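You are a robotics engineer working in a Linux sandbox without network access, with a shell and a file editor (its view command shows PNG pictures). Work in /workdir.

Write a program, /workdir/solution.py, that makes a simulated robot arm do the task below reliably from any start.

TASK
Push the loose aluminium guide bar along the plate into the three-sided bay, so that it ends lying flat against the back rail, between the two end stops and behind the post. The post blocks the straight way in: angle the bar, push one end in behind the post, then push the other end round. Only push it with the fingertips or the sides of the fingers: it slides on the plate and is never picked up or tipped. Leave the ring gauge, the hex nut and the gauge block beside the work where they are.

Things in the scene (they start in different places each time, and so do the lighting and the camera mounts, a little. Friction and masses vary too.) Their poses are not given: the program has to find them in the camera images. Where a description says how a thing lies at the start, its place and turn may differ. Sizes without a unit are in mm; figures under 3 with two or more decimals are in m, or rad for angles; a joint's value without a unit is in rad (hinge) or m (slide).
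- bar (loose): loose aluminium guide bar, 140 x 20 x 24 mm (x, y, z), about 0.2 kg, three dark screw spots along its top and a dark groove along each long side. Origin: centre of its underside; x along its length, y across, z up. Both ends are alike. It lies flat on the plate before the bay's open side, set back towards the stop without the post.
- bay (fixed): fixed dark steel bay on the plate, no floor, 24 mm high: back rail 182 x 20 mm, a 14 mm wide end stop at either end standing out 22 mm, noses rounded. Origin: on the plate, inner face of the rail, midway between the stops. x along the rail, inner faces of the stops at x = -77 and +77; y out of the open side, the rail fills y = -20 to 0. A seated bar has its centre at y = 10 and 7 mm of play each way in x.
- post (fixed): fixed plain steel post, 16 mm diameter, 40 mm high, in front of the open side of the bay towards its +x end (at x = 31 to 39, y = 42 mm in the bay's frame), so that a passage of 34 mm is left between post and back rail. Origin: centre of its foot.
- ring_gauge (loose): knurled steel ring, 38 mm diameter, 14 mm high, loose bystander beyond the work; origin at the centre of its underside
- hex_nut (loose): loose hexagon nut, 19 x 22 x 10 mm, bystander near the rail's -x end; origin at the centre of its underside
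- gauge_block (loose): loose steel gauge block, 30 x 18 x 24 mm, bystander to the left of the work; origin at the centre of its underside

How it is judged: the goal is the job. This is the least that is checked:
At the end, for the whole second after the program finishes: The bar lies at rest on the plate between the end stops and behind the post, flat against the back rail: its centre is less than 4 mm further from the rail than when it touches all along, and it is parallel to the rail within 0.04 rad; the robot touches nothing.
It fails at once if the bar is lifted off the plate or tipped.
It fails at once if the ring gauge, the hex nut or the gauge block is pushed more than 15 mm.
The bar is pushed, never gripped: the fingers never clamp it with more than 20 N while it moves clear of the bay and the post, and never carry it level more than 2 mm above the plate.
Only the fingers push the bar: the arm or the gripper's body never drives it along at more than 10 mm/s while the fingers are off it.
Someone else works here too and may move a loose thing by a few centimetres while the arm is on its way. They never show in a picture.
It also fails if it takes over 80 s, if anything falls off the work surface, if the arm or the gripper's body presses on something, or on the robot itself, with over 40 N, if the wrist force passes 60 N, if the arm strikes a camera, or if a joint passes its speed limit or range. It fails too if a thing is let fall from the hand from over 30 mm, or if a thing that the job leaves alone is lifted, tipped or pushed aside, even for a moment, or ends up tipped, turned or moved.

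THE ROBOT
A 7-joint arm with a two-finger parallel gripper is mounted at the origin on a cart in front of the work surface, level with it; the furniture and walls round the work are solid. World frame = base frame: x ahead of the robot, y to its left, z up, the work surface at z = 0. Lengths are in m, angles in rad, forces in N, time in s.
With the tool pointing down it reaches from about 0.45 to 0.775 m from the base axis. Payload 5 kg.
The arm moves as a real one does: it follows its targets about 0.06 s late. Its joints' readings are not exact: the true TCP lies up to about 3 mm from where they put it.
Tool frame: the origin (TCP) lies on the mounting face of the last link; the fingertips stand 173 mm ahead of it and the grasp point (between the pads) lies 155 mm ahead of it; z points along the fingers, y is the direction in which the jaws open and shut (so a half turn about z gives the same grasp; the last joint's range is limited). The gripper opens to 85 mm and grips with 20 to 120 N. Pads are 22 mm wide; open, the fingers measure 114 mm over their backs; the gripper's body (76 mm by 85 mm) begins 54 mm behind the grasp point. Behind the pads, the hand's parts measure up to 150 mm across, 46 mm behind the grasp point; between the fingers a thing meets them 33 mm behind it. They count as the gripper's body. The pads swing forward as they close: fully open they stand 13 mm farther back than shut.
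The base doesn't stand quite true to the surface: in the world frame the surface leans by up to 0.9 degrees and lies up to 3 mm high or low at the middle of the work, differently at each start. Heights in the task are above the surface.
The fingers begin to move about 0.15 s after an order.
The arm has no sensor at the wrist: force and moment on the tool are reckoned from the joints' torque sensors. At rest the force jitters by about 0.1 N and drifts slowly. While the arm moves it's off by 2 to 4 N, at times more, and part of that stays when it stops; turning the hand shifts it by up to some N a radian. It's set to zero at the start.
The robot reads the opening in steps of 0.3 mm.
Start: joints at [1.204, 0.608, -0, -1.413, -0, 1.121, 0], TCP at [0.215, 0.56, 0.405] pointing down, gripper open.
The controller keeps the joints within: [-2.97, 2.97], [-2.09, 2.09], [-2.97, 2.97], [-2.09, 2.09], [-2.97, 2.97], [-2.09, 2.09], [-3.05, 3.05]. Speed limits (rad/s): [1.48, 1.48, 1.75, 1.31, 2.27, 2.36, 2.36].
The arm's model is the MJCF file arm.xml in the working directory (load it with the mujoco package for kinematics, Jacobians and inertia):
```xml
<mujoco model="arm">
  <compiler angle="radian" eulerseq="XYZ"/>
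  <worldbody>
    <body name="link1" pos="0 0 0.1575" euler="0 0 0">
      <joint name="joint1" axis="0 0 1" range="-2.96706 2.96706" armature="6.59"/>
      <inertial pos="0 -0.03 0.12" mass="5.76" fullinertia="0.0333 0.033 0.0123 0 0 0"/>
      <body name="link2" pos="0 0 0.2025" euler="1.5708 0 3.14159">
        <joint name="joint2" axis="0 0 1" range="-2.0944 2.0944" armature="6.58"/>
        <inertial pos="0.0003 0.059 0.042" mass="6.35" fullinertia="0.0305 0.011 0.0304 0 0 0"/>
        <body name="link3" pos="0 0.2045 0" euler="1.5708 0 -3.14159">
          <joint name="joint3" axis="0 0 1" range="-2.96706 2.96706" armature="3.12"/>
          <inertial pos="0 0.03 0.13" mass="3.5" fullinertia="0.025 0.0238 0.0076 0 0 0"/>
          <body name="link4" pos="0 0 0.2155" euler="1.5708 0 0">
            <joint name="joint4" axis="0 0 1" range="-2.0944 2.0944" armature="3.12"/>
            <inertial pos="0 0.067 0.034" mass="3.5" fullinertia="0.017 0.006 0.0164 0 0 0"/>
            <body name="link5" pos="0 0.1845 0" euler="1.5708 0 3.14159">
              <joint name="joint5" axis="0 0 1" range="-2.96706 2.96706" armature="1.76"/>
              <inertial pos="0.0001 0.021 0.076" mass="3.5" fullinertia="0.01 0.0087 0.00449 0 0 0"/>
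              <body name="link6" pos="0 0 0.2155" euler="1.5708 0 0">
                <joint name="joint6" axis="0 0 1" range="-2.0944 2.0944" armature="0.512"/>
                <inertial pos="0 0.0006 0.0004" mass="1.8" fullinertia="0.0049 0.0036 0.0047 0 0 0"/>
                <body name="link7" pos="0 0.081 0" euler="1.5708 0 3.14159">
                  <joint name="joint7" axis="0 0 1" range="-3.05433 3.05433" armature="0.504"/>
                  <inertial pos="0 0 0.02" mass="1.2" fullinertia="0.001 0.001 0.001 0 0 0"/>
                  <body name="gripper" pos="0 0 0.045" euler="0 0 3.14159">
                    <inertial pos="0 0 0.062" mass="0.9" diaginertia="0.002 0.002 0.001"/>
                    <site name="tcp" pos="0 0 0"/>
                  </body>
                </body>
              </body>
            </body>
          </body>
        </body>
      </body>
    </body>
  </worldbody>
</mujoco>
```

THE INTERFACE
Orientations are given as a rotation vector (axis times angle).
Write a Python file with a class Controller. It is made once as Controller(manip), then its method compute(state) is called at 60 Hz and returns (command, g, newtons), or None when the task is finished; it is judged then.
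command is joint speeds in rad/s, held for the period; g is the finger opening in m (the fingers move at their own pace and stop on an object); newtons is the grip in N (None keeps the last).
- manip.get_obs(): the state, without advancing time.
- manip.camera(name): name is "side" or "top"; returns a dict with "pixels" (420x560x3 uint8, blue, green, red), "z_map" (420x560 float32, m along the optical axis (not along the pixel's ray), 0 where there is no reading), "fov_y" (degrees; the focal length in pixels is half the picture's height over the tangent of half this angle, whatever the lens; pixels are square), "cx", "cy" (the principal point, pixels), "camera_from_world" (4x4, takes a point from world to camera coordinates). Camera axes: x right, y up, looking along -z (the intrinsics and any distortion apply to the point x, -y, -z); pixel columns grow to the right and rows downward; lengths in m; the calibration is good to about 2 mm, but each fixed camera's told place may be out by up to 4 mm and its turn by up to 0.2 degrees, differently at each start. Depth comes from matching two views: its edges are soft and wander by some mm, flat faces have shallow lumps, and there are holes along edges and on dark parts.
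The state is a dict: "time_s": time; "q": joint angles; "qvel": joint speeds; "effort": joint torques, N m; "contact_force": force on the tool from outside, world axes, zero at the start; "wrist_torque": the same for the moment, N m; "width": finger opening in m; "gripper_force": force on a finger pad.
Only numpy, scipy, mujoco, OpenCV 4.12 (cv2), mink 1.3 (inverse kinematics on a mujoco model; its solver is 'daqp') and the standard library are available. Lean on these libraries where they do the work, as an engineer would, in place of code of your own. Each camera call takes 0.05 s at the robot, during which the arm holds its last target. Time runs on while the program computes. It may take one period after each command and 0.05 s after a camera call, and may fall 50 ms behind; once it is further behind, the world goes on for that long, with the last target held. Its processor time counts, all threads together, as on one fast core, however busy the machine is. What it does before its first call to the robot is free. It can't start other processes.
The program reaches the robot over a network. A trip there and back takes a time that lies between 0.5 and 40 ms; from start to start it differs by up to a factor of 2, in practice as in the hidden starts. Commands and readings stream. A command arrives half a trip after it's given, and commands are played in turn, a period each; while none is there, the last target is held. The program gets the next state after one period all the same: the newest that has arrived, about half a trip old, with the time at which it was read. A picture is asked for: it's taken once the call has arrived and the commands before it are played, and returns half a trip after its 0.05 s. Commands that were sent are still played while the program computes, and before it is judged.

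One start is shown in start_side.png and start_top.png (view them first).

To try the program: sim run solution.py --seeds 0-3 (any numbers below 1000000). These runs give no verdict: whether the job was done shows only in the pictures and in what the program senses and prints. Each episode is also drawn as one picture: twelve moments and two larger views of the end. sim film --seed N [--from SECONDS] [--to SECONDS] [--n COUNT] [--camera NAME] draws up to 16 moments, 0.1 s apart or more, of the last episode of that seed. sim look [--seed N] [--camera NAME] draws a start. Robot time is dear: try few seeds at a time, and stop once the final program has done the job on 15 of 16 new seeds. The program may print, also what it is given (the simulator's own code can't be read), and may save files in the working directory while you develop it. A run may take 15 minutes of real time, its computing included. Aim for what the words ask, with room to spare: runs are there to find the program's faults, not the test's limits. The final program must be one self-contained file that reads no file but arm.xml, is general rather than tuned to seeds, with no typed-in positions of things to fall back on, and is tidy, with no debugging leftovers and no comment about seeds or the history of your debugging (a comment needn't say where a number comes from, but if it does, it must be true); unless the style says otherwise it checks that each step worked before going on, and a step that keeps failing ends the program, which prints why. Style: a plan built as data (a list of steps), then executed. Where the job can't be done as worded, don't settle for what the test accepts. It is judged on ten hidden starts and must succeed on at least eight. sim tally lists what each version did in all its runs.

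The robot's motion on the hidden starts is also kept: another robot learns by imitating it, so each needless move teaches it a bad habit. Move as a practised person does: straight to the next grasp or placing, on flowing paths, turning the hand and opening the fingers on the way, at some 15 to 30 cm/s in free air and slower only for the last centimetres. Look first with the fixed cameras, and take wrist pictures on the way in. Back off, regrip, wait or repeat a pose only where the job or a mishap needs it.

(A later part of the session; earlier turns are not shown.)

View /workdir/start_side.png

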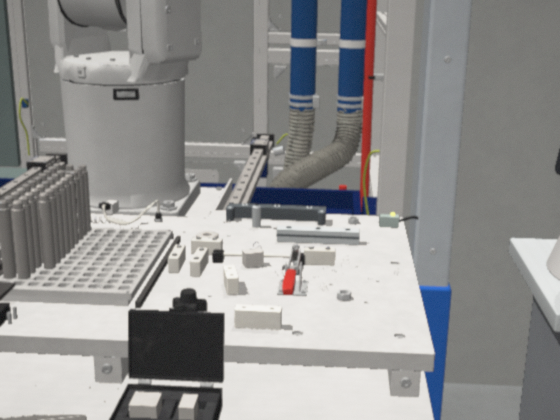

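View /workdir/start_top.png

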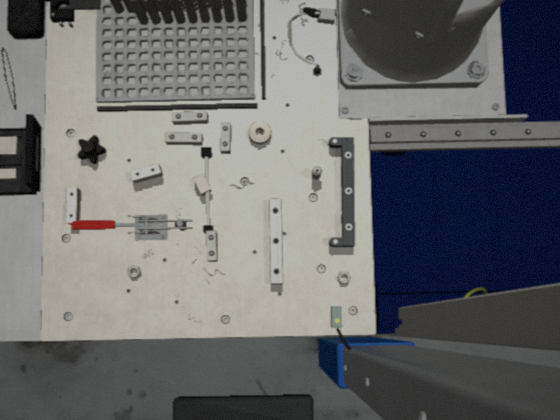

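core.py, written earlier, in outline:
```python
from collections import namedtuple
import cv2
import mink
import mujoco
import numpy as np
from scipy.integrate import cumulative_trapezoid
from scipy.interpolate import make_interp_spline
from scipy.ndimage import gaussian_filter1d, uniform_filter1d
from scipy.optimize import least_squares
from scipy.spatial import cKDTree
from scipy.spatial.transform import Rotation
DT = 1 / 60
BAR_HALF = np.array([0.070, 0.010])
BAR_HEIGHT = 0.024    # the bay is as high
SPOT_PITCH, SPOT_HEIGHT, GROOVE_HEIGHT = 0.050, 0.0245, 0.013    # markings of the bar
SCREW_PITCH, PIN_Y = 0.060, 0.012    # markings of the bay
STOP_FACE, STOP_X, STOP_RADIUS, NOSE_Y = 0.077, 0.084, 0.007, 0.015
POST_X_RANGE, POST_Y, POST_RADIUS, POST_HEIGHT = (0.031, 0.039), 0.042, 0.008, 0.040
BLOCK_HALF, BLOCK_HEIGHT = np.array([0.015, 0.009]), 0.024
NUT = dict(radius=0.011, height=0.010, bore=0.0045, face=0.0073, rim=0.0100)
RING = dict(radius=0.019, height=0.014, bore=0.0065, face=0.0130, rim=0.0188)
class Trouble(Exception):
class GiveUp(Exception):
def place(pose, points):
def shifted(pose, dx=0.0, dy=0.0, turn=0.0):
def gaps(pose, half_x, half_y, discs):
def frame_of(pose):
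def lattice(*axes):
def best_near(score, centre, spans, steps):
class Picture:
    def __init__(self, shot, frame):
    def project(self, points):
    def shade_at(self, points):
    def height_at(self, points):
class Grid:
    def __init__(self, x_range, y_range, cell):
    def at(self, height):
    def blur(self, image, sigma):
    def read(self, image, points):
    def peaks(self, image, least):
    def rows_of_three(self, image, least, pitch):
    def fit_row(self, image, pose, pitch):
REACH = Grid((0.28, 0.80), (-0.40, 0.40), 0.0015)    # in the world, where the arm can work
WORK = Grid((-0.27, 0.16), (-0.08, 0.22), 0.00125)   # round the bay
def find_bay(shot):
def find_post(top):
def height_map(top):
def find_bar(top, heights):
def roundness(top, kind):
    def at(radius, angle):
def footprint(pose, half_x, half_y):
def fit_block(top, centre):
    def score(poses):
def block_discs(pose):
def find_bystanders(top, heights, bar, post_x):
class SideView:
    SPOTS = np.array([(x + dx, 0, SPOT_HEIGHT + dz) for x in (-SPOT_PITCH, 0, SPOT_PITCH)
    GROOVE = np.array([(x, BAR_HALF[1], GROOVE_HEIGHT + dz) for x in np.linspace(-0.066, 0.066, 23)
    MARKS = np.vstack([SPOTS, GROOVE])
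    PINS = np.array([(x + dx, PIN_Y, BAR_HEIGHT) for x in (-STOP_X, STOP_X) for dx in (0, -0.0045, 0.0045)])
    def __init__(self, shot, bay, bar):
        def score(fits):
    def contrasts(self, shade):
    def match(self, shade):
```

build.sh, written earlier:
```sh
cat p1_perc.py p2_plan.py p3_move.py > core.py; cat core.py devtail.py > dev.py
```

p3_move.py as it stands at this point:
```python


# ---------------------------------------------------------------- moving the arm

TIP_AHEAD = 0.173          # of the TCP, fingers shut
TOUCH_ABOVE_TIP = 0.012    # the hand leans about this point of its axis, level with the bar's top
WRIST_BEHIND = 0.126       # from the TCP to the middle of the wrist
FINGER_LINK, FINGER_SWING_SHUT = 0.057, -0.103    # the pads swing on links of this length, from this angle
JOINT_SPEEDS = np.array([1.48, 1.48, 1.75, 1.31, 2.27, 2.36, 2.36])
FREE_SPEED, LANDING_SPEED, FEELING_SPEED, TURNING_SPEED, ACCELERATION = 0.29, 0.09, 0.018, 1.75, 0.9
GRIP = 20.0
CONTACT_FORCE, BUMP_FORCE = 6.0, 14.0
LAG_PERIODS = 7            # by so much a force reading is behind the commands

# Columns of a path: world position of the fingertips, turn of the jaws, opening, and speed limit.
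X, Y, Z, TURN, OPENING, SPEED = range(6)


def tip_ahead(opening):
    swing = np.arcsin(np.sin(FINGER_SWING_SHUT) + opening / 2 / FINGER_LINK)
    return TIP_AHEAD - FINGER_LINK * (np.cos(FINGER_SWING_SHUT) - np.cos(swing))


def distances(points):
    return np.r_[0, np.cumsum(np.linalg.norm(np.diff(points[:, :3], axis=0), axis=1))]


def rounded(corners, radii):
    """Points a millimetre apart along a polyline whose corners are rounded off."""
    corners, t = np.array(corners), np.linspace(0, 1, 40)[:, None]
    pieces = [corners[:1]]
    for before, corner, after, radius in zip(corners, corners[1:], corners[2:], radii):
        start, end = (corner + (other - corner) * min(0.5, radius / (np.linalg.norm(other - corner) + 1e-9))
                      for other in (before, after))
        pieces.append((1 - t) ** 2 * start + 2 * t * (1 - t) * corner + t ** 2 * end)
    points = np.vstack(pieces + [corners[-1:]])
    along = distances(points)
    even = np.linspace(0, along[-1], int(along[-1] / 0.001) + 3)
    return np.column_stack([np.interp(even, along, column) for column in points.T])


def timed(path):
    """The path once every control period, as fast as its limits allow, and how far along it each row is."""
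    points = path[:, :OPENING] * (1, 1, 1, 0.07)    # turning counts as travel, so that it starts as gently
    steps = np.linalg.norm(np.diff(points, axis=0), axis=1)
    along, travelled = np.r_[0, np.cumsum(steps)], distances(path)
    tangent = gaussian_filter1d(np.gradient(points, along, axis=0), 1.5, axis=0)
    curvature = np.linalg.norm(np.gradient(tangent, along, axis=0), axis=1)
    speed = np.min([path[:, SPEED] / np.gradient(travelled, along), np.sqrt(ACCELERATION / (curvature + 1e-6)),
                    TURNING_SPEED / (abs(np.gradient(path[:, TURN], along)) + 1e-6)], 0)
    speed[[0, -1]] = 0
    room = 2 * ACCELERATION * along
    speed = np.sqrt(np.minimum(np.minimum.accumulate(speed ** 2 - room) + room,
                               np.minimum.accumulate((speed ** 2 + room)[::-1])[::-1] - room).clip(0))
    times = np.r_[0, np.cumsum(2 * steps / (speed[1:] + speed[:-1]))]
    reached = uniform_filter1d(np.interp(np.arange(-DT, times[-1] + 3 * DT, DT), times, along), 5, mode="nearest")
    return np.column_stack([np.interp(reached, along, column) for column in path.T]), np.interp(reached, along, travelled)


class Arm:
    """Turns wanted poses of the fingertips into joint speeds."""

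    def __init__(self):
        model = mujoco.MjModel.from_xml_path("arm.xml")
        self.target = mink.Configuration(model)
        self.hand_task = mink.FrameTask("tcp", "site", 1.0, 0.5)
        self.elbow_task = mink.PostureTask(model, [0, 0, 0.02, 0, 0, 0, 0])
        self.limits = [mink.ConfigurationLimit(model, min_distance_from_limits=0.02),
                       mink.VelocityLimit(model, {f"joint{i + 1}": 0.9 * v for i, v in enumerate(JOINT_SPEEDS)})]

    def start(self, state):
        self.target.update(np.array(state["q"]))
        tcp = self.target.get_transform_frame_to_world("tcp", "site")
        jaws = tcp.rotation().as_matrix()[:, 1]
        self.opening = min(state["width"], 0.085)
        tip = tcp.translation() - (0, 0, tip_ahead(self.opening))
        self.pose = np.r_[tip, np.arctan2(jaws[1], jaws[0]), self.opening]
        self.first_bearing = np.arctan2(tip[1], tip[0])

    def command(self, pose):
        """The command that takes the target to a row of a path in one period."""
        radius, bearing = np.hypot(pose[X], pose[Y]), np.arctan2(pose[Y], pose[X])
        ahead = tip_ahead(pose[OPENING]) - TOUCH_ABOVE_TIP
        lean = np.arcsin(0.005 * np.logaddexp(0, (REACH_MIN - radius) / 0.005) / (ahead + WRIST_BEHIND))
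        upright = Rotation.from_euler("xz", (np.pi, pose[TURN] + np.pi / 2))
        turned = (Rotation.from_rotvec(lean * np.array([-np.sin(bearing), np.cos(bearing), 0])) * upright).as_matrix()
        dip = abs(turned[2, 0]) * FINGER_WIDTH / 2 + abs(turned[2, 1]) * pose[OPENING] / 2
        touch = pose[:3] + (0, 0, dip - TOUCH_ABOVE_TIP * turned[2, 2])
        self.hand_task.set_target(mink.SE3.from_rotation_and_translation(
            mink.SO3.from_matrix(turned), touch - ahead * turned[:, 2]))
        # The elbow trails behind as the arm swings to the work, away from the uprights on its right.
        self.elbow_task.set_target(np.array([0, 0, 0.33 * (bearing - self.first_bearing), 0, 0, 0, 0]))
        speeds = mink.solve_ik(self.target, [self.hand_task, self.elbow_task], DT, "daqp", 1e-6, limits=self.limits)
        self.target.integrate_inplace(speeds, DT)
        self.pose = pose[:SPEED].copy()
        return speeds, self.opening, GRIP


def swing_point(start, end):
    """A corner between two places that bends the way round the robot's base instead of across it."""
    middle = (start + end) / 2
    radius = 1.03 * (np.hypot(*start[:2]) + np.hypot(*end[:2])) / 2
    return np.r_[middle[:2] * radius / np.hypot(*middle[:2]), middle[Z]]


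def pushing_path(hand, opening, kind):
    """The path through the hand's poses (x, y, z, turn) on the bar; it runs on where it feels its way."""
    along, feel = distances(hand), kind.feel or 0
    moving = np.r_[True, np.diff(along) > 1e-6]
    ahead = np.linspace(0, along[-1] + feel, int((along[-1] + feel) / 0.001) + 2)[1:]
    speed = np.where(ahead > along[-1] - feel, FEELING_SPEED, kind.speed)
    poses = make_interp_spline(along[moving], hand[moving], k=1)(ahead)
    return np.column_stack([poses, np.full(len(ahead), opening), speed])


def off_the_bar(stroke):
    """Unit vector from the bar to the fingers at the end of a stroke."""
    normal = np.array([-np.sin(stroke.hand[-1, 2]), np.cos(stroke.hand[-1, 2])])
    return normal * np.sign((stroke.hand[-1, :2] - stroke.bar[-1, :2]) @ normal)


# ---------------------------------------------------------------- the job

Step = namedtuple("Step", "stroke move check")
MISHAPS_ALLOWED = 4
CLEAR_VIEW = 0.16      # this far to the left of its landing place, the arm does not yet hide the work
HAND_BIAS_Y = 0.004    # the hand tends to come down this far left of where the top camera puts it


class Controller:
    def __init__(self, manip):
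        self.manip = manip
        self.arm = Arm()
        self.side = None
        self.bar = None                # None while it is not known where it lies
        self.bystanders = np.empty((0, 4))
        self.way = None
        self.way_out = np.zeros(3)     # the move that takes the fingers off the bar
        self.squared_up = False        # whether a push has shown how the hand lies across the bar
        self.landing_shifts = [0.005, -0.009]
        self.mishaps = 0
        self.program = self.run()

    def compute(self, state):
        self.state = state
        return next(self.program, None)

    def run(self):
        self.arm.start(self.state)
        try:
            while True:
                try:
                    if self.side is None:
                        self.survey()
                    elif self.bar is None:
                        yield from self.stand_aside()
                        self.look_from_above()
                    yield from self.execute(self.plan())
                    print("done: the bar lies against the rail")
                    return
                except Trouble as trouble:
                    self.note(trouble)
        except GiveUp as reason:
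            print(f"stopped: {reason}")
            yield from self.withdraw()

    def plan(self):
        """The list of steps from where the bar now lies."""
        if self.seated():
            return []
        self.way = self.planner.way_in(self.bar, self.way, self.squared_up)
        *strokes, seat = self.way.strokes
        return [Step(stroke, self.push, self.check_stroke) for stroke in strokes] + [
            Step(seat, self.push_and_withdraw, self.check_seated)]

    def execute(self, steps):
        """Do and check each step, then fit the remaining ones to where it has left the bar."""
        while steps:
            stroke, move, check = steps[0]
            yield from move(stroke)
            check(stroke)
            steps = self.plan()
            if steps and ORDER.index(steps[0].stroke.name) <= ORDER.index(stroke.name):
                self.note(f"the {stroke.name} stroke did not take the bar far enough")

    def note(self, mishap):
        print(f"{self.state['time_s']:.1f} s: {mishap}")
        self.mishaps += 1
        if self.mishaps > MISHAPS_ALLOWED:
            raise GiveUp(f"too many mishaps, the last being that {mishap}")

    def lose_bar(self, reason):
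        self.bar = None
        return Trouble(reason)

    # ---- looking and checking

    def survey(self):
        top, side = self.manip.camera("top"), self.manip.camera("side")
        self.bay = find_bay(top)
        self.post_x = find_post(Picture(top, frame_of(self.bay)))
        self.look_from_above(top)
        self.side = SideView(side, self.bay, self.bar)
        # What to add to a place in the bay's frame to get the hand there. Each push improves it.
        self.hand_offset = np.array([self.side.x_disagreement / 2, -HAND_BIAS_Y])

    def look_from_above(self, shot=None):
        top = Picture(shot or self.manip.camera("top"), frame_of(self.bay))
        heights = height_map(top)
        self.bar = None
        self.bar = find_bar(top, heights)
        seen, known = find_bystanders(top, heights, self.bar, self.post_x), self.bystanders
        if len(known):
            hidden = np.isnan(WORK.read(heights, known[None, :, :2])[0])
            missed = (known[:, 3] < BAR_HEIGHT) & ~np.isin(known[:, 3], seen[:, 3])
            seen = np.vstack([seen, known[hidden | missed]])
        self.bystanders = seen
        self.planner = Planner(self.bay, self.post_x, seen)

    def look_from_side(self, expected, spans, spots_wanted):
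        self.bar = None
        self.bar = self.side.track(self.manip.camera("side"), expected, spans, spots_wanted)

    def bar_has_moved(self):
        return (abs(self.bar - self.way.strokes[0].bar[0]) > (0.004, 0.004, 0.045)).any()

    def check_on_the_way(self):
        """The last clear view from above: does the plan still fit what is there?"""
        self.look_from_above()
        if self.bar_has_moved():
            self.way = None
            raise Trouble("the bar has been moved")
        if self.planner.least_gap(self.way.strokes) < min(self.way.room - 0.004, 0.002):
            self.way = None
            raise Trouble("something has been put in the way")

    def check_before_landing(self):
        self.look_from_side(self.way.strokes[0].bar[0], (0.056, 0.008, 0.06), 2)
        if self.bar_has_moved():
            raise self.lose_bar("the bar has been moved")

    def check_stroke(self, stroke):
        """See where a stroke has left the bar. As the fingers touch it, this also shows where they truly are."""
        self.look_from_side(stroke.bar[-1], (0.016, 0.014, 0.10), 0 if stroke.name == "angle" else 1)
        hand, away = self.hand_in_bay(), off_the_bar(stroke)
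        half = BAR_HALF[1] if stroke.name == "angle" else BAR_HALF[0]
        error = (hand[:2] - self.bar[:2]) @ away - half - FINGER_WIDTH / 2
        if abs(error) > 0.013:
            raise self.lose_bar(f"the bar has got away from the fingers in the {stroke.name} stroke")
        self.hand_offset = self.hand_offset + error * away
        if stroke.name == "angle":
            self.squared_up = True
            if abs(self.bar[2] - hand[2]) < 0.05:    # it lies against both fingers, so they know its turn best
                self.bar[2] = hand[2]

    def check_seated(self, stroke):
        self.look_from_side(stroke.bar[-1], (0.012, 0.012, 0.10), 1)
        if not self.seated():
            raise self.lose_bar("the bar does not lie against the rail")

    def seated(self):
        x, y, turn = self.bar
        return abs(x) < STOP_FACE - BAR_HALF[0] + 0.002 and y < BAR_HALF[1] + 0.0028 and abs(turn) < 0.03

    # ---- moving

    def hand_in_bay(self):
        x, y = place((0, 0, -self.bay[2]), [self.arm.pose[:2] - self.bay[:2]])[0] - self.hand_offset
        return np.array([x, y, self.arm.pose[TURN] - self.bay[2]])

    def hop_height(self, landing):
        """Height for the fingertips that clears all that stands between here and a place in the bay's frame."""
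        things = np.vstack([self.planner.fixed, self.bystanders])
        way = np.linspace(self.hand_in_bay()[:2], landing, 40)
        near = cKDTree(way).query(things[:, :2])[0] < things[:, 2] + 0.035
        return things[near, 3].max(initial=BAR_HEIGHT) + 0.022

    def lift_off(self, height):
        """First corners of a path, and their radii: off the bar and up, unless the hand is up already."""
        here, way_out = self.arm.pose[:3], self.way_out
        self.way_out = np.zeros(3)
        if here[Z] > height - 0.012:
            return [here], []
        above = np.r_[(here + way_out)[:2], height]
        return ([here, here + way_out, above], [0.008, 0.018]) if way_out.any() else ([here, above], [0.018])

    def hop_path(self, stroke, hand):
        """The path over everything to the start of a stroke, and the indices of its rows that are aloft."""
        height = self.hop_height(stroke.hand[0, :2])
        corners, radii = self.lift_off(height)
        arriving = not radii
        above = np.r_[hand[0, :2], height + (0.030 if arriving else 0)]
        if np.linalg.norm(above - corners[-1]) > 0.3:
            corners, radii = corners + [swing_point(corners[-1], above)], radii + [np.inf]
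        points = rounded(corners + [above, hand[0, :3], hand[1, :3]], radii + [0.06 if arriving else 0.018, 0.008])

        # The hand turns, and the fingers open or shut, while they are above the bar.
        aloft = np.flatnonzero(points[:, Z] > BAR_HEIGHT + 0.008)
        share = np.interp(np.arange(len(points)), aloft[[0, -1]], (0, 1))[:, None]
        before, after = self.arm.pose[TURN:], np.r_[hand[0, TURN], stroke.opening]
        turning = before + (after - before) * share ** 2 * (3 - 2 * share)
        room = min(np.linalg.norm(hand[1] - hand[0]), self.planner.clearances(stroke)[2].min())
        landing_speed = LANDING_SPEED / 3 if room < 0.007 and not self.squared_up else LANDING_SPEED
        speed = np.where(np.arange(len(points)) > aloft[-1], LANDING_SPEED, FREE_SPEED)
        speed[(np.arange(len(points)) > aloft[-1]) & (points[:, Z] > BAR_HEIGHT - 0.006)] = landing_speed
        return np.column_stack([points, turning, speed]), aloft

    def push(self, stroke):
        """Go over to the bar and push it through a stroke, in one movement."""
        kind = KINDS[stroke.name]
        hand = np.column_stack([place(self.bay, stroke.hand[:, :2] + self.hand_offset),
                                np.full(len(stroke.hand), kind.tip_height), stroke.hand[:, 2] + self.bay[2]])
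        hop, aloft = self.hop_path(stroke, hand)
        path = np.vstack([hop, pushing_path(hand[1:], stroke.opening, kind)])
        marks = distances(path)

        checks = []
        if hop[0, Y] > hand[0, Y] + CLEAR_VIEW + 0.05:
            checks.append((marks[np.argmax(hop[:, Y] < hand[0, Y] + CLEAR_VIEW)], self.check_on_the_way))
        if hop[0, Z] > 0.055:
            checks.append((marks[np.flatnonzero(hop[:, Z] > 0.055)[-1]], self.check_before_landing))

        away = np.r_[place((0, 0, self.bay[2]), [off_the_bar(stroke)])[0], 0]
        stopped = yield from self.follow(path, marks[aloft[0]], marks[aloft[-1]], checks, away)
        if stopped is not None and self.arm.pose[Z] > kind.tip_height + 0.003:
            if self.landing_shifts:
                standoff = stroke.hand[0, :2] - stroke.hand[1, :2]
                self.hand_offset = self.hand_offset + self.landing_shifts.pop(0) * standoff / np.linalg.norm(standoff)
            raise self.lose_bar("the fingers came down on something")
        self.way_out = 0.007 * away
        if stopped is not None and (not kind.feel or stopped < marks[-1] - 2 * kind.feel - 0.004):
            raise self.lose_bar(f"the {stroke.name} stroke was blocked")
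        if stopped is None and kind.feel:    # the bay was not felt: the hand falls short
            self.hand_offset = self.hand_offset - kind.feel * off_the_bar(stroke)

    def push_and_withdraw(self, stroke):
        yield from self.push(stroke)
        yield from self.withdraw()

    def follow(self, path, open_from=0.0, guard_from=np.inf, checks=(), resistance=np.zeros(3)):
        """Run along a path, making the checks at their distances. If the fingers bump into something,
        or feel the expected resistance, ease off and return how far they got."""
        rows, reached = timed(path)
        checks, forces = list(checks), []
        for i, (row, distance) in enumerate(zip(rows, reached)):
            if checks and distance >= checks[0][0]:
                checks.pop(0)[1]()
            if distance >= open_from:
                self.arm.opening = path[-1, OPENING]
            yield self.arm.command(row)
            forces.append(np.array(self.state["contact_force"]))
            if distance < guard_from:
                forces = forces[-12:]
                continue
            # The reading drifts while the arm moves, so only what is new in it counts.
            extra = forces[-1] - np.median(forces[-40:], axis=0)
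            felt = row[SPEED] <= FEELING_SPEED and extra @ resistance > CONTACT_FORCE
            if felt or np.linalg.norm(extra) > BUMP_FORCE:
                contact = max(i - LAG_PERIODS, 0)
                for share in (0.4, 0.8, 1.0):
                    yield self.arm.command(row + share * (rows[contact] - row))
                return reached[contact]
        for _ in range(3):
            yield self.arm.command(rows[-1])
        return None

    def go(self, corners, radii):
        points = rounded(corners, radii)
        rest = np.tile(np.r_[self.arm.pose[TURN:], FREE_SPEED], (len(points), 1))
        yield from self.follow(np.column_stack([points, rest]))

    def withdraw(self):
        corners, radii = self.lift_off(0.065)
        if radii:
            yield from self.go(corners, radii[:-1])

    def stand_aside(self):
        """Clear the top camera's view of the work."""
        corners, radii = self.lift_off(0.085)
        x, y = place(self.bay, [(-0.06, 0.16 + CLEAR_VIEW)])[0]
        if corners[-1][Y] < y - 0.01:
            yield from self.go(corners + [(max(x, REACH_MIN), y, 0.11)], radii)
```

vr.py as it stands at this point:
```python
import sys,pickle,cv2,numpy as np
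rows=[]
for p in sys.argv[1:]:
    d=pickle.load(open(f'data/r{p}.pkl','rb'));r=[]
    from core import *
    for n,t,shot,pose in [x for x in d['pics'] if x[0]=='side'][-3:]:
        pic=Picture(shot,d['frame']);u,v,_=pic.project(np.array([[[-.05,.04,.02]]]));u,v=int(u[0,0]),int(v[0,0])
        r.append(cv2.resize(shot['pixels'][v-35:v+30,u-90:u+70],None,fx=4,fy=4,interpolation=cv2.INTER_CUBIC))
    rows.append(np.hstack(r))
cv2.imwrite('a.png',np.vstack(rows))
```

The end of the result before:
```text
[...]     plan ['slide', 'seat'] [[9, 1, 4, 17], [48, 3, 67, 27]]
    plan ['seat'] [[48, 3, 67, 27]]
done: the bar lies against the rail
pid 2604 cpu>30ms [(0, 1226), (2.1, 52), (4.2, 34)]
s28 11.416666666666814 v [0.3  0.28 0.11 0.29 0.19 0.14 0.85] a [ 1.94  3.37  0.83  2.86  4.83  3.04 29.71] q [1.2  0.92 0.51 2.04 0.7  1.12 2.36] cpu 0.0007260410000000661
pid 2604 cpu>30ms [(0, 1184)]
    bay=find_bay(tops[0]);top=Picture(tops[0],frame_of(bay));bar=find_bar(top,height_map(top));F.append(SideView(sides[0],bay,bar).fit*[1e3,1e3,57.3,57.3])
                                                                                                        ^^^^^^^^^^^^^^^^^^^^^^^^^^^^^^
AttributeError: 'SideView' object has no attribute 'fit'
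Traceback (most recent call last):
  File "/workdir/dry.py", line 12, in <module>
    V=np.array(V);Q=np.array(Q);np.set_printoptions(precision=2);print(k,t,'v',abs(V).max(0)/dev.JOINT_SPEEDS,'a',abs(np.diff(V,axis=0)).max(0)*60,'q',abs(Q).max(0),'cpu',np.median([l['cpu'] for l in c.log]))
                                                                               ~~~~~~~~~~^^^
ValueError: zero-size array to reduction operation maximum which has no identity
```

```bash
cd /workdir; cat dev.py - > fa.py <<'E'
_C2=Controller
class Controller(_C2):
    def survey(s):
        super().survey(); s.bar=s.bar+[.02,-.02,-.1]
E
cat dev.py - > fb.py <<'E'
_C2=Controller
class Controller(_C2):
    def survey(s):
        super().survey(); s.bar=s.bar+[-.012,-.025,0]
    def check_on_the_way(s): pass
E
cat dev.py - > fc.py <<'E'
_C2=Controller
class Controller(_C2):
    def survey(s):
        super().survey(); s.hand_offset=s.hand_offset+[0,-.0155]
E
sim run fa.py --seeds 3; sim run fb.py --seeds 4; sim run fc.py --seeds 0; sim run dev.py --seeds 13,28
```

```text
seed 3: ran (12.32 s)
  peaks (forces smoothed over 0.04 s; joint_speed as a share of its limit): {'wrist_N': 9.19, 'joint_speed': 0.82}
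  printed:
    0.0 top  [-94.6 111.8  -3.8] low [[-87.0, -69.0], [135.0, 90.0]] 26
        plan ['angle', 'slide', 'seat'] [[55, 14, 27, 38], [76, 4, 69, 7], [87, 5, 83, 26]]
    2.1 top  [-94.5 111.8  -3.7] low [[-87.0, -69.0], [135.0, 90.0]] 20
    2.1 s: the bar has been moved
        plan ['angle', 'slide', 'seat'] [[40, 14, 5, 34], [98, 4, 93, 8], [99, 5, 81, 27]]
    3.0 side [-94.7 111.9  -4.9] expected [-94.5 111.8  -3.7] offset [-0.5 -4. ]
    4.6 side [-103.7   50.9  -21.1] expected [-104.4   55.9  -20.4] offset [-0.5 -4. ]
        plan ['slide', 'seat'] [[99, 4, 93, 8], [99, 5, 81, 27]]
    7.9 contact 12.9 mm before the end
    7.9 side [  6.4  26.2 -11.9] expected [  6.5  25.1 -12.6] offset [1.1 0.1]
        plan ['seat'] [[99, 4, 80, 27]]
    10.3 contact 7.9 mm before the end
    11.0 side [ 2.9 11.   0.7] expected [ 2.8 10.   0. ] offset [-2.3  0.9]
    done: the bar lies against the rail
    pid 2635 cpu>30ms [(0.0, 352), (2.1, 146), (3.0, 87), (4.6, 87), (7.9, 66), (11.0, 36)]
seed 3 drawn, picture: /workdir/pics/film_32_3.png
1 run
seed 4: ran (14.55 s, 0.07 s of it while the program computed)
  peaks (forces smoothed over 0.04 s; joint_speed as a share of its limit): {'wrist_N': 7.04, 'joint_speed': 0.82}
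  printed:
    0.0 top  [-93.9 114.4  14.3] low [[-150.0, -40.0], [99.0, 123.0]] 19
        plan ['angle', 'slide', 'seat'] [[55, 13, 50, 33], [55, 4, 49, 9], [86, 5, 92, 29]]
    3.0 side None expected [-105.9   89.4   14.3] offset [ 3.2 -4. ]
    3.0 s: the bar is not where it was expected
    4.4 top  [-93.9 114.4  14.3] low [[-150.0, -40.0], [99.0, 123.0]] 22
        plan ['angle', 'slide', 'seat'] [[68, 21, 28, 41], [67, 4, 59, 9], [86, 5, 92, 29]]
    5.3 side [-93.5 114.6  13.8] expected [-93.9 114.4  14.3] offset [ 3.2 -4. ]
    6.7 side [-96.7  58.9 -20.9] expected [-97.2  60.7 -20.5] offset [ 3.2 -4. ]
        plan ['slide', 'seat'] [[66, 4, 58, 9], [86, 5, 92, 29]]
    10.0 contact 10.9 mm before the end
    10.0 side [  8.3  26.9 -13.2] expected [  6.6  26.  -13.5] offset [ 3.7 -2.6]
        plan ['seat'] [[85, 4, 90, 28]]
    12.5 contact 6.3 mm before the end
    13.2 side [ 4.6  9.6 -0.4] expected [ 4.2 10.   0. ] offset [ 0.4 -1.8]
    done: the bar lies against the rail
    pid 2654 cpu>30ms [(0.0, 309), (3.0, 53), (4.4, 116), (5.3, 41), (6.7, 47), (10.0, 37), (13.2, 34)]
seed 4 drawn, picture: /workdir/pics/film_33_4.png
1 run
seed 0: stopped at 3.40 s: the force at the wrist passed 60 N (3.4 s)
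  peaks (forces smoothed over 0.04 s; joint_speed as a share of its limit): {'wrist_N': 70.73, 'joint_speed': 0.39}
  printed:
    0.0 top  [-70.9 108.   10.6] low [[-171.0, -21.0], [66.0, 112.0]] 20
        plan ['angle', 'slide', 'seat'] [[47, 22, 21, 47], [69, 4, 78, 9], [70, 5, 59, 31]]
    2.4 top  [-70.9 108.   10.6] low [[-171.0, -21.0], [66.0, 112.0]] 29
    3.1 side [-71.6 107.9  10.6] expected [-70.9 108.   10.6] offset [ -1.8 -19.5]
seed 0 drawn, picture: /workdir/pics/film_34_0.png
1 run
seed 13: ran (15.55 s, 0.4 s of it while the program computed)
  peaks (forces smoothed over 0.04 s; joint_speed as a share of its limit): {'wrist_N': 9.06, 'joint_speed': 0.86}
  printed:
    0.0 top  [-99.7 116.4  -7.6] low [[-147.0, 39.0], [159.0, 127.0]] 24
        plan ['back', 'angle', 'slide', 'seat'] [[30, 79, 23, 46], [14, 16, 15, 34], [4, 4, 1, 2], [9, 7, 12, 12]]
    2.8 top  [-99.7 116.4  -7.6] low [[-147.0, 39.0], [159.0, 127.0]] 26
    3.5 side [-100.3  116.6   -7.2] expected [-99.7 116.4  -7.6] offset [-1.9 -4. ]
    4.6 side [-133.2  122.7   -8.2] expected [-135.9  121.2   -7.6] offset [-1.9 -4. ]
        plan ['angle', 'slide', 'seat'] [[13, 16, 14, 34], [4, 5, 1, 2], [9, 7, 12, 12]]
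    7.2 side [-147.3   82.3  -34. ] expected [-145.6   83.3  -33.1] offset [-4.3 -3.7]
        plan ['slide', 'seat'] [[4, 3, 1, 2], [9, 7, 12, 12]]
    11.1 contact 9.9 mm before the end
    11.1 side [ 7.2 23.  -9.7] expected [  6.3  22.  -10. ] offset [-3.4 -2.2]
        plan ['seat'] [[8, 6, 12, 12]]
    13.5 contact 7.2 mm before the end
    14.2 side [ 5.3 11.4  0.8] expected [ 4.5 10.   0. ] offset [-4.9 -2. ]
    done: the bar lies against the rail
    pid 2694 cpu>30ms [(0.0, 1657), (2.8, 147), (3.5, 138), (4.6, 260), (7.2, 153), (11.1, 118), (14.2, 68)]
seed 28: ran (12.77 s, 0.58 s of it while the program computed)
  peaks (forces smoothed over 0.04 s; joint_speed as a share of its limit): {'wrist_N': 9.02, 'joint_speed': 0.84}
  printed:
    0.0 top  [-61.9 108.3  -5.9] low [[-120.0, 59.0], [134.0, 129.0]] 21
        plan ['angle', 'slide', 'seat'] [[11, 22, 5, 45], [9, 2, 3, 16], [48, 3, 67, 26]]
    2.8 top  [-61.9 108.3  -5.9] low [[-120.0, 59.0], [134.0, 129.0]] 19
    3.5 side [-61.7 108.5  -5.2] expected [-61.9 108.3  -5.9] offset [-0.3 -4. ]
    5.0 side [-67.4  72.  -27.4] expected [-66.4  67.6 -27.2] offset [-0.3 -4. ]
        plan ['slide', 'seat'] [[14, 1, 7, 17], [48, 2, 67, 27]]
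    8.3 contact 9.5 mm before the end
    8.3 side [  7.   29.8 -14.9] expected [  7.   29.  -16.1] offset [-1.9 -7.1]
        plan ['seat'] [[48, 1, 68, 27]]
    10.7 contact 8.3 mm before the end
    11.4 side [ 2.4 11.2  0. ] expected [ 2.1 10.   0. ] offset [-2.1 -7. ]
    done: the bar lies against the rail
    pid 2693 cpu>30ms [(0.0, 1763), (2.8, 154), (3.5, 121), (5.0, 120), (8.3, 126), (11.4, 74)]
seed 13 drawn, picture: /workdir/pics/film_36_13.png
seed 28 drawn, picture: /workdir/pics/film_36_28.png
2 run
```

```bash
cd /workdir; python - <<'E'
def sub(s,a,b):
    assert a in s,a
    return s.replace(a,b)
s=open('p3_move.py').read()
s=sub(s,"FREE_SPEED, LANDING_SPEED, FEELING_SPEED, TURNING_SPEED, ACCELERATION = 0.29, 0.09, 0.018, 1.75, 0.9",
"FREE_SPEED, LANDING_SPEED, WARY_SPEED, FEELING_SPEED = 0.29, 0.09, 0.03, 0.018\nTURNING_SPEED, ACCELERATION = 1.75, 0.9")
s=sub(s,"CONTACT_FORCE, BUMP_FORCE = 6.0, 14.0","CONTACT_FORCE, LANDING_FORCE, BUMP_FORCE = 6.0, 8.0, 14.0")
a=s.index("        room = min(np.linalg.norm(hand[1]");b=s.index("        return np.column_stack([points, turning, speed]), aloft")
s=s[:a]+'''        landing = np.arange(len(points)) > aloft[-1]
        speed = np.where(landing, LANDING_SPEED, FREE_SPEED)
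        if not self.squared_up:    # slowly past the bar's top, in case the fingers meet it
            speed[landing & (abs(points[:, Z] - BAR_HEIGHT) < 0.0055)] = WARY_SPEED
'''+s[b:]
s=sub(s,"if felt or np.linalg.norm(extra) > BUMP_FORCE:","if felt or extra[Z] > LANDING_FORCE or np.linalg.norm(extra) > BUMP_FORCE:")
s=sub(s,"HAND_BIAS_Y = 0.004 ","HAND_BIAS_Y = 0.003 ")
s=sub(s,'''print("done: the bar lies against the rail")''','''x, y, turn = self.bar
                    print(f"done: the bar is seen {1000 * (y - BAR_HALF[1]):.1f} mm off the rail, "
                          f"{1000 * x:.1f} mm off the middle and turned by {turn:.3f} rad")''')
open('p3_move.py','w').write(s)
E
cat >> devtail.py <<'E'
    def run(s):
        yield from super().run()
        if s.bar is not None and s.seated():
            yield from s.stand_aside()
            for _ in range(8): yield s.arm.command(np.r_[s.arm.pose, 0])
            s.bystanders = s.bystanders[:0]; print('AUDIT'); s.look_from_above.__func__
            shot = s.manip.camera('top')
            top = Picture(shot, frame_of(s.bay)); print('   bar from above', find_bar(top, height_map(top))*[1e3,1e3,57.3])
E
cat > va.py <<'E'
import sys,pickle
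from core import *
rows=[]
for p in sys.argv[1:]:
    d=pickle.load(open(f'data/r{p}.pkl','rb'));T=[x[2] for x in d['pics'] if x[0]=='top']
    a,b=[np.clip(np.exp(Picture(t,frame_of(d['bay'])).shade_at(WORK.at(.02)))-30,0,255).astype(np.uint8)[::-1] for t in(T[0],T[-1])]
    rows.append(cv2.resize(np.hstack([np.dstack([b]*3),np.dstack([a,a,b])]),None,fx=1.4,fy=1.4))
if len(rows)%2: rows.append(rows[0]*0)
cv2.imwrite('a.png',np.vstack([np.hstack(rows[i:i+2]) for i in range(0,len(rows),2)]))
E
sh build.sh; cat dev.py - > fc.py <<'E'
_C2=Controller
class Controller(_C2):
    def survey(s):
        super().survey(); s.hand_offset=s.hand_offset+[0,-.0155]
E
sim run fc.py --seeds 0 | tee r1.log; sim run dev.py --seeds 13,46,21 | tee -a r1.log; python va.py $(grep -o 'pid [0-9]*' r1.log | cut -c5-)
```

View /workdir/a.png

```text
seed 0: ran (16.59 s)
  peaks (forces smoothed over 0.04 s; joint_speed as a share of its limit): {'wrist_N': 17.26, 'joint_speed': 0.7}
  printed:
    0.0 top  [-70.9 108.   10.6] low [[-171.0, -21.0], [66.0, 112.0]] 20
        plan ['angle', 'slide', 'seat'] [[47, 22, 21, 47], [69, 4, 78, 9], [70, 5, 59, 31]]
    2.4 top  [-70.9 108.   10.6] low [[-171.0, -21.0], [66.0, 112.0]] 29
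    3.1 side [-71.7 107.9  10.6] expected [-70.9 108.   10.6] offset [ -1.8 -18.5]
    3.5 contact 85.4 mm before the end
    3.5 s: the fingers came down on something
    4.9 top  [-70.9 108.1  10.6] low [[-172.0, -21.0], [66.0, 112.0]] 27
        plan ['angle', 'slide', 'seat'] [[47, 22, 15, 48], [69, 4, 78, 9], [70, 5, 59, 31]]
    5.9 side [-71.6 107.8  10.5] expected [-70.9 108.1  10.6] offset [ -2.7 -13.6]
    7.5 side [-75.7  42.4 -21.1] expected [-77.1  53.6 -19.6] offset [ -2.7 -13.6]
        plan ['slide', 'seat'] [[69, 4, 69, 9], [70, 5, 59, 31]]
    10.4 contact 15.4 mm before the end
    10.4 side [  6.6  26.4 -14.2] expected [  6.6  26.1 -13.5] offset [ 0.7 -4. ]
        plan ['seat'] [[70, 5, 59, 31]]
    12.8 contact 7.6 mm before the end
    13.5 side [ 3.9 10.4 -0.4] expected [ 2. 10.  0.] offset [-5.5 -2.6]
    done: the bar is seen 0.4 mm off the rail, 3.9 mm off the middle and turned by -0.006 rad
    AUDIT
       bar from above [ 2.9  9.6 -0. ]
    pid 2750 cpu>30ms [(0.0, 561), (2.4, 198), (3.1, 112), (4.9, 194), (5.9, 91), (7.5, 131), (10.4, 121), (13.5, 92), (15.2, 72)]
seed 0 drawn, picture: /workdir/pics/film_37_0.png
1 run
seed 13: ran (17.84 s, 0.36 s of it while the program computed)
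  peaks (forces smoothed over 0.04 s; joint_speed as a share of its limit): {'wrist_N': 7.46, 'joint_speed': 0.86}
  printed:
    0.0 top  [-99.7 116.4  -7.6] low [[-147.0, 39.0], [159.0, 127.0]] 24
        plan ['back', 'angle', 'slide', 'seat'] [[30, 79, 23, 46], [14, 16, 15, 34], [4, 4, 1, 2], [9, 7, 12, 12]]
    2.7 top  [-99.7 116.4  -7.6] low [[-147.0, 39.0], [159.0, 127.0]] 26
    3.5 side [-100.2  116.6   -7.2] expected [-99.7 116.4  -7.6] offset [-1.9 -3. ]
    4.9 side [-133.1  122.6   -8.2] expected [-135.9  121.2   -7.6] offset [-1.9 -3. ]
        plan ['angle', 'slide', 'seat'] [[13, 16, 14, 34], [4, 4, 1, 2], [9, 7, 12, 12]]
    7.7 side [-147.6   83.2  -34.3] expected [-145.6   83.1  -33.2] offset [-4.5 -2.7]
        plan ['slide', 'seat'] [[4, 3, 1, 2], [9, 7, 12, 12]]
    11.7 contact 9.5 mm before the end
    11.7 side [ 7.3 22.9 -9.7] expected [  6.3  22.  -10. ] offset [-3.9 -1.8]
        plan ['seat'] [[9, 6, 12, 12]]
    14.1 contact 6.8 mm before the end
    14.7 side [ 5.2 11.4  0.7] expected [ 4.7 10.   0. ] offset [-5.3 -1.6]
    done: the bar is seen 1.4 mm off the rail, 5.2 mm off the middle and turned by 0.013 rad
    AUDIT
       bar from above [ 4.6 10.1 -0.1]
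    pid 2773 cpu>30ms [(0.0, 2106), (2.7, 149), (3.5, 136), (3.8, 31), (4.5, 30), (4.9, 230), (7.7, 130), (11.7, 129), (14.7, 62), (16.5, 60)]
seed 46: ran (13.8 s, 0.06 s of it while the program computed)
  peaks (forces smoothed over 0.04 s; joint_speed as a share of its limit): {'wrist_N': 7.43, 'joint_speed': 0.71}
  printed:
    0.0 top  [-69.4 107.1  13.1] low [[-129.0, 43.0], [138.0, 146.0]] 20
        plan ['angle', 'slide', 'seat'] [[16, 28, 8, 49], [15, 5, 11, 9], [53, 6, 74, 32]]
    2.3 top  [-69.4 107.2  13.1] low [[-129.0, 43.0], [138.0, 145.0]] 21
    3.0 side [-69.1 107.9  13.2] expected [-69.4 107.1  13.1] offset [-0.7 -3. ]
    4.5 side [-69.4  50.5 -14.4] expected [-73.2  59.6 -22.3] offset [-0.7 -3. ]
        plan ['slide', 'seat'] [[7, 3, 11, 11], [53, 5, 73, 31]]
    7.3 contact 15.1 mm before the end
    7.3 side [  9.2  28.1 -12.7] expected [  6.7  26.9 -14.3] offset [2.  3.5]
        plan ['seat'] [[56, 3, 76, 30]]
    10.0 contact 3.4 mm before the end
    10.7 side [ 4.9 11.1  0.8] expected [ 5.3 10.   0. ] offset [-5.8  5.5]
    done: the bar is seen 1.1 mm off the rail, 4.9 mm off the middle and turned by 0.014 rad
    AUDIT
       bar from above [ 4.6 10.4  0.1]
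    pid 2774 cpu>30ms [(0.0, 585), (2.3, 130), (3.0, 167), (4.5, 213), (7.3, 80), (10.7, 64), (12.4, 56)]
seed 21: ran (14.19 s, 0.07 s of it while the program computed)
  peaks (forces smoothed over 0.04 s; joint_speed as a share of its limit): {'wrist_N': 8.59, 'joint_speed': 0.81}
  printed:
    0.0 top  [-95.9 118.  -10.4] low [[-144.0, -66.0], [112.0, 130.0]] 28
        plan ['angle', 'slide', 'seat'] [[37, 20, 12, 40], [82, 4, 75, 9], [99, 5, 83, 30]]
    2.1 top  [-95.9 118.  -10.4] low [[-144.0, -66.0], [112.0, 130.0]] 34
    2.8 side [-95.7 118.1 -11. ] expected [-95.9 118.  -10.4] offset [-3.8 -3. ]
    4.4 side [-110.9   69.1  -22.6] expected [-108.9   64.6  -20.8] offset [-3.8 -3. ]
        plan ['slide', 'seat'] [[76, 4, 68, 9], [99, 5, 83, 30]]
    8.0 contact 9.4 mm before the end
    8.0 side [  8.   25.2 -13.1] expected [  6.6  26.1 -13.5] offset [-5.1 -6.3]
        plan ['seat'] [[99, 6, 84, 29]]
    10.4 contact 7.2 mm before the end
    11.1 side [ 3.5  9.  -1.3] expected [ 3.9 10.   0. ] offset [-7.  -5.8]
    done: the bar is seen -1.0 mm off the rail, 3.5 mm off the middle and turned by -0.022 rad
    AUDIT
       bar from above [ 3.3 10.4  0. ]
    pid 2776 cpu>30ms [(0.0, 724), (1.6, 58), (2.1, 133), (2.8, 152), (4.4, 136), (8.0, 78), (11.1, 60), (12.8, 52)]
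seed 13 drawn, picture: /workdir/pics/film_40_13.png
seed 21 drawn, picture: /workdir/pics/film_40_21.png
seed 46 drawn, picture: /workdir/pics/film_40_46.png
3 run
```

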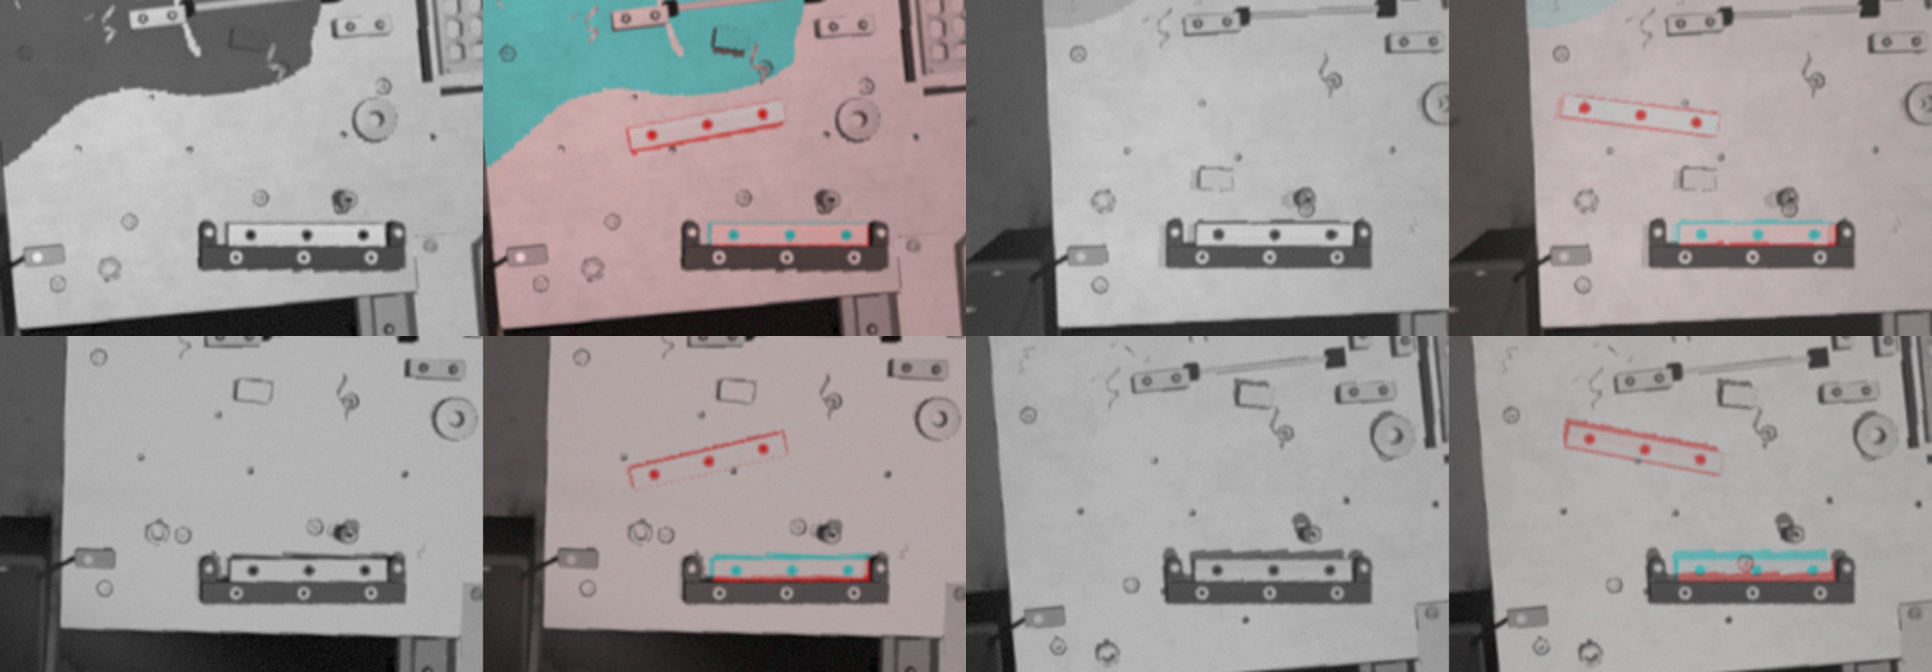

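```bash
cd /workdir; python vr.py 2774; cp a.png b.png; sim film --seed 46 --from 3.3 --to 4.8 --n 16; OMP_NUM_THREADS=1 python - <<'E'
import mujoco,numpy as np
def trial(d,cone,imp,mu,muf,com):
    m=mujoco.MjModel.from_xml_string(f'''<mujoco><option timestep="0.002" cone="{cone}" impratio="{imp}" integrator="implicitfast"/><worldbody><geom type="box" size=".5 .5 .01" pos="0 0 -.01" friction="{mu}"/>
<body pos="0 0 .012"><freejoint/><inertial pos="{com} 0 0" mass=".2" diaginertia="1.6e-5 3.3e-4 3.3e-4"/><geom type="box" size=".07 .01 .012" friction="{mu}"/></body>
<body pos="-.07 0 .03"><joint name="h" axis="0 0 1" armature="1"/><geom type="box" size=".0035 .011 .019" pos="{.07+d+.0035} .022 0" friction="{muf}" priority="1"/><geom type="box" size=".0035 .011 .019" pos="{.07-.0345} .022 0" friction="{muf}" priority="1"/></body></worldbody><actuator><velocity joint="h" kv="200"/></actuator></mujoco>''')
    D=mujoco.MjData(m)
    for i in range(300): D.ctrl[0]=-1.0*(i>20);mujoco.mj_step(m,D)
    return round(np.degrees(2*np.arctan2(D.qpos[6],D.qpos[3])-D.qpos[7]),1)
for cone,imp in(('elliptic',10),('elliptic',1),('pyramidal',1)):
  for mu in(.2,.4):
    print(cone,imp,mu,[trial(d,cone,imp,mu,.8,0) for d in(.01,.015,.02,.025,.031,.04)])
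E
```

View /workdir/b.png

```text
picture: /workdir/pics/part_0_46.png
elliptic 10 0.2 [np.float64(3.7), np.float64(2.7), np.float64(2.2), np.float64(1.6), np.float64(1.3), np.float64(0.7)]
elliptic 10 0.4 [np.float64(4.3), np.float64(2.8), np.float64(1.8), np.float64(1.6), np.float64(1.2), np.float64(0.6)]
elliptic 1 0.2 [np.float64(3.9), np.float64(2.6), np.float64(2.1), np.float64(1.7), np.float64(1.2), np.float64(0.7)]
elliptic 1 0.4 [np.float64(4.0), np.float64(2.4), np.float64(2.0), np.float64(1.5), np.float64(1.1), np.float64(0.7)]
pyramidal 1 0.2 [np.float64(5.1), np.float64(3.2), np.float64(2.3), np.float64(1.5), np.float64(1.4), np.float64(0.7)]
pyramidal 1 0.4 [np.float64(7.3), np.float64(4.0), np.float64(2.1), np.float64(1.6), np.float64(1.0), np.float64(0.7)]
```

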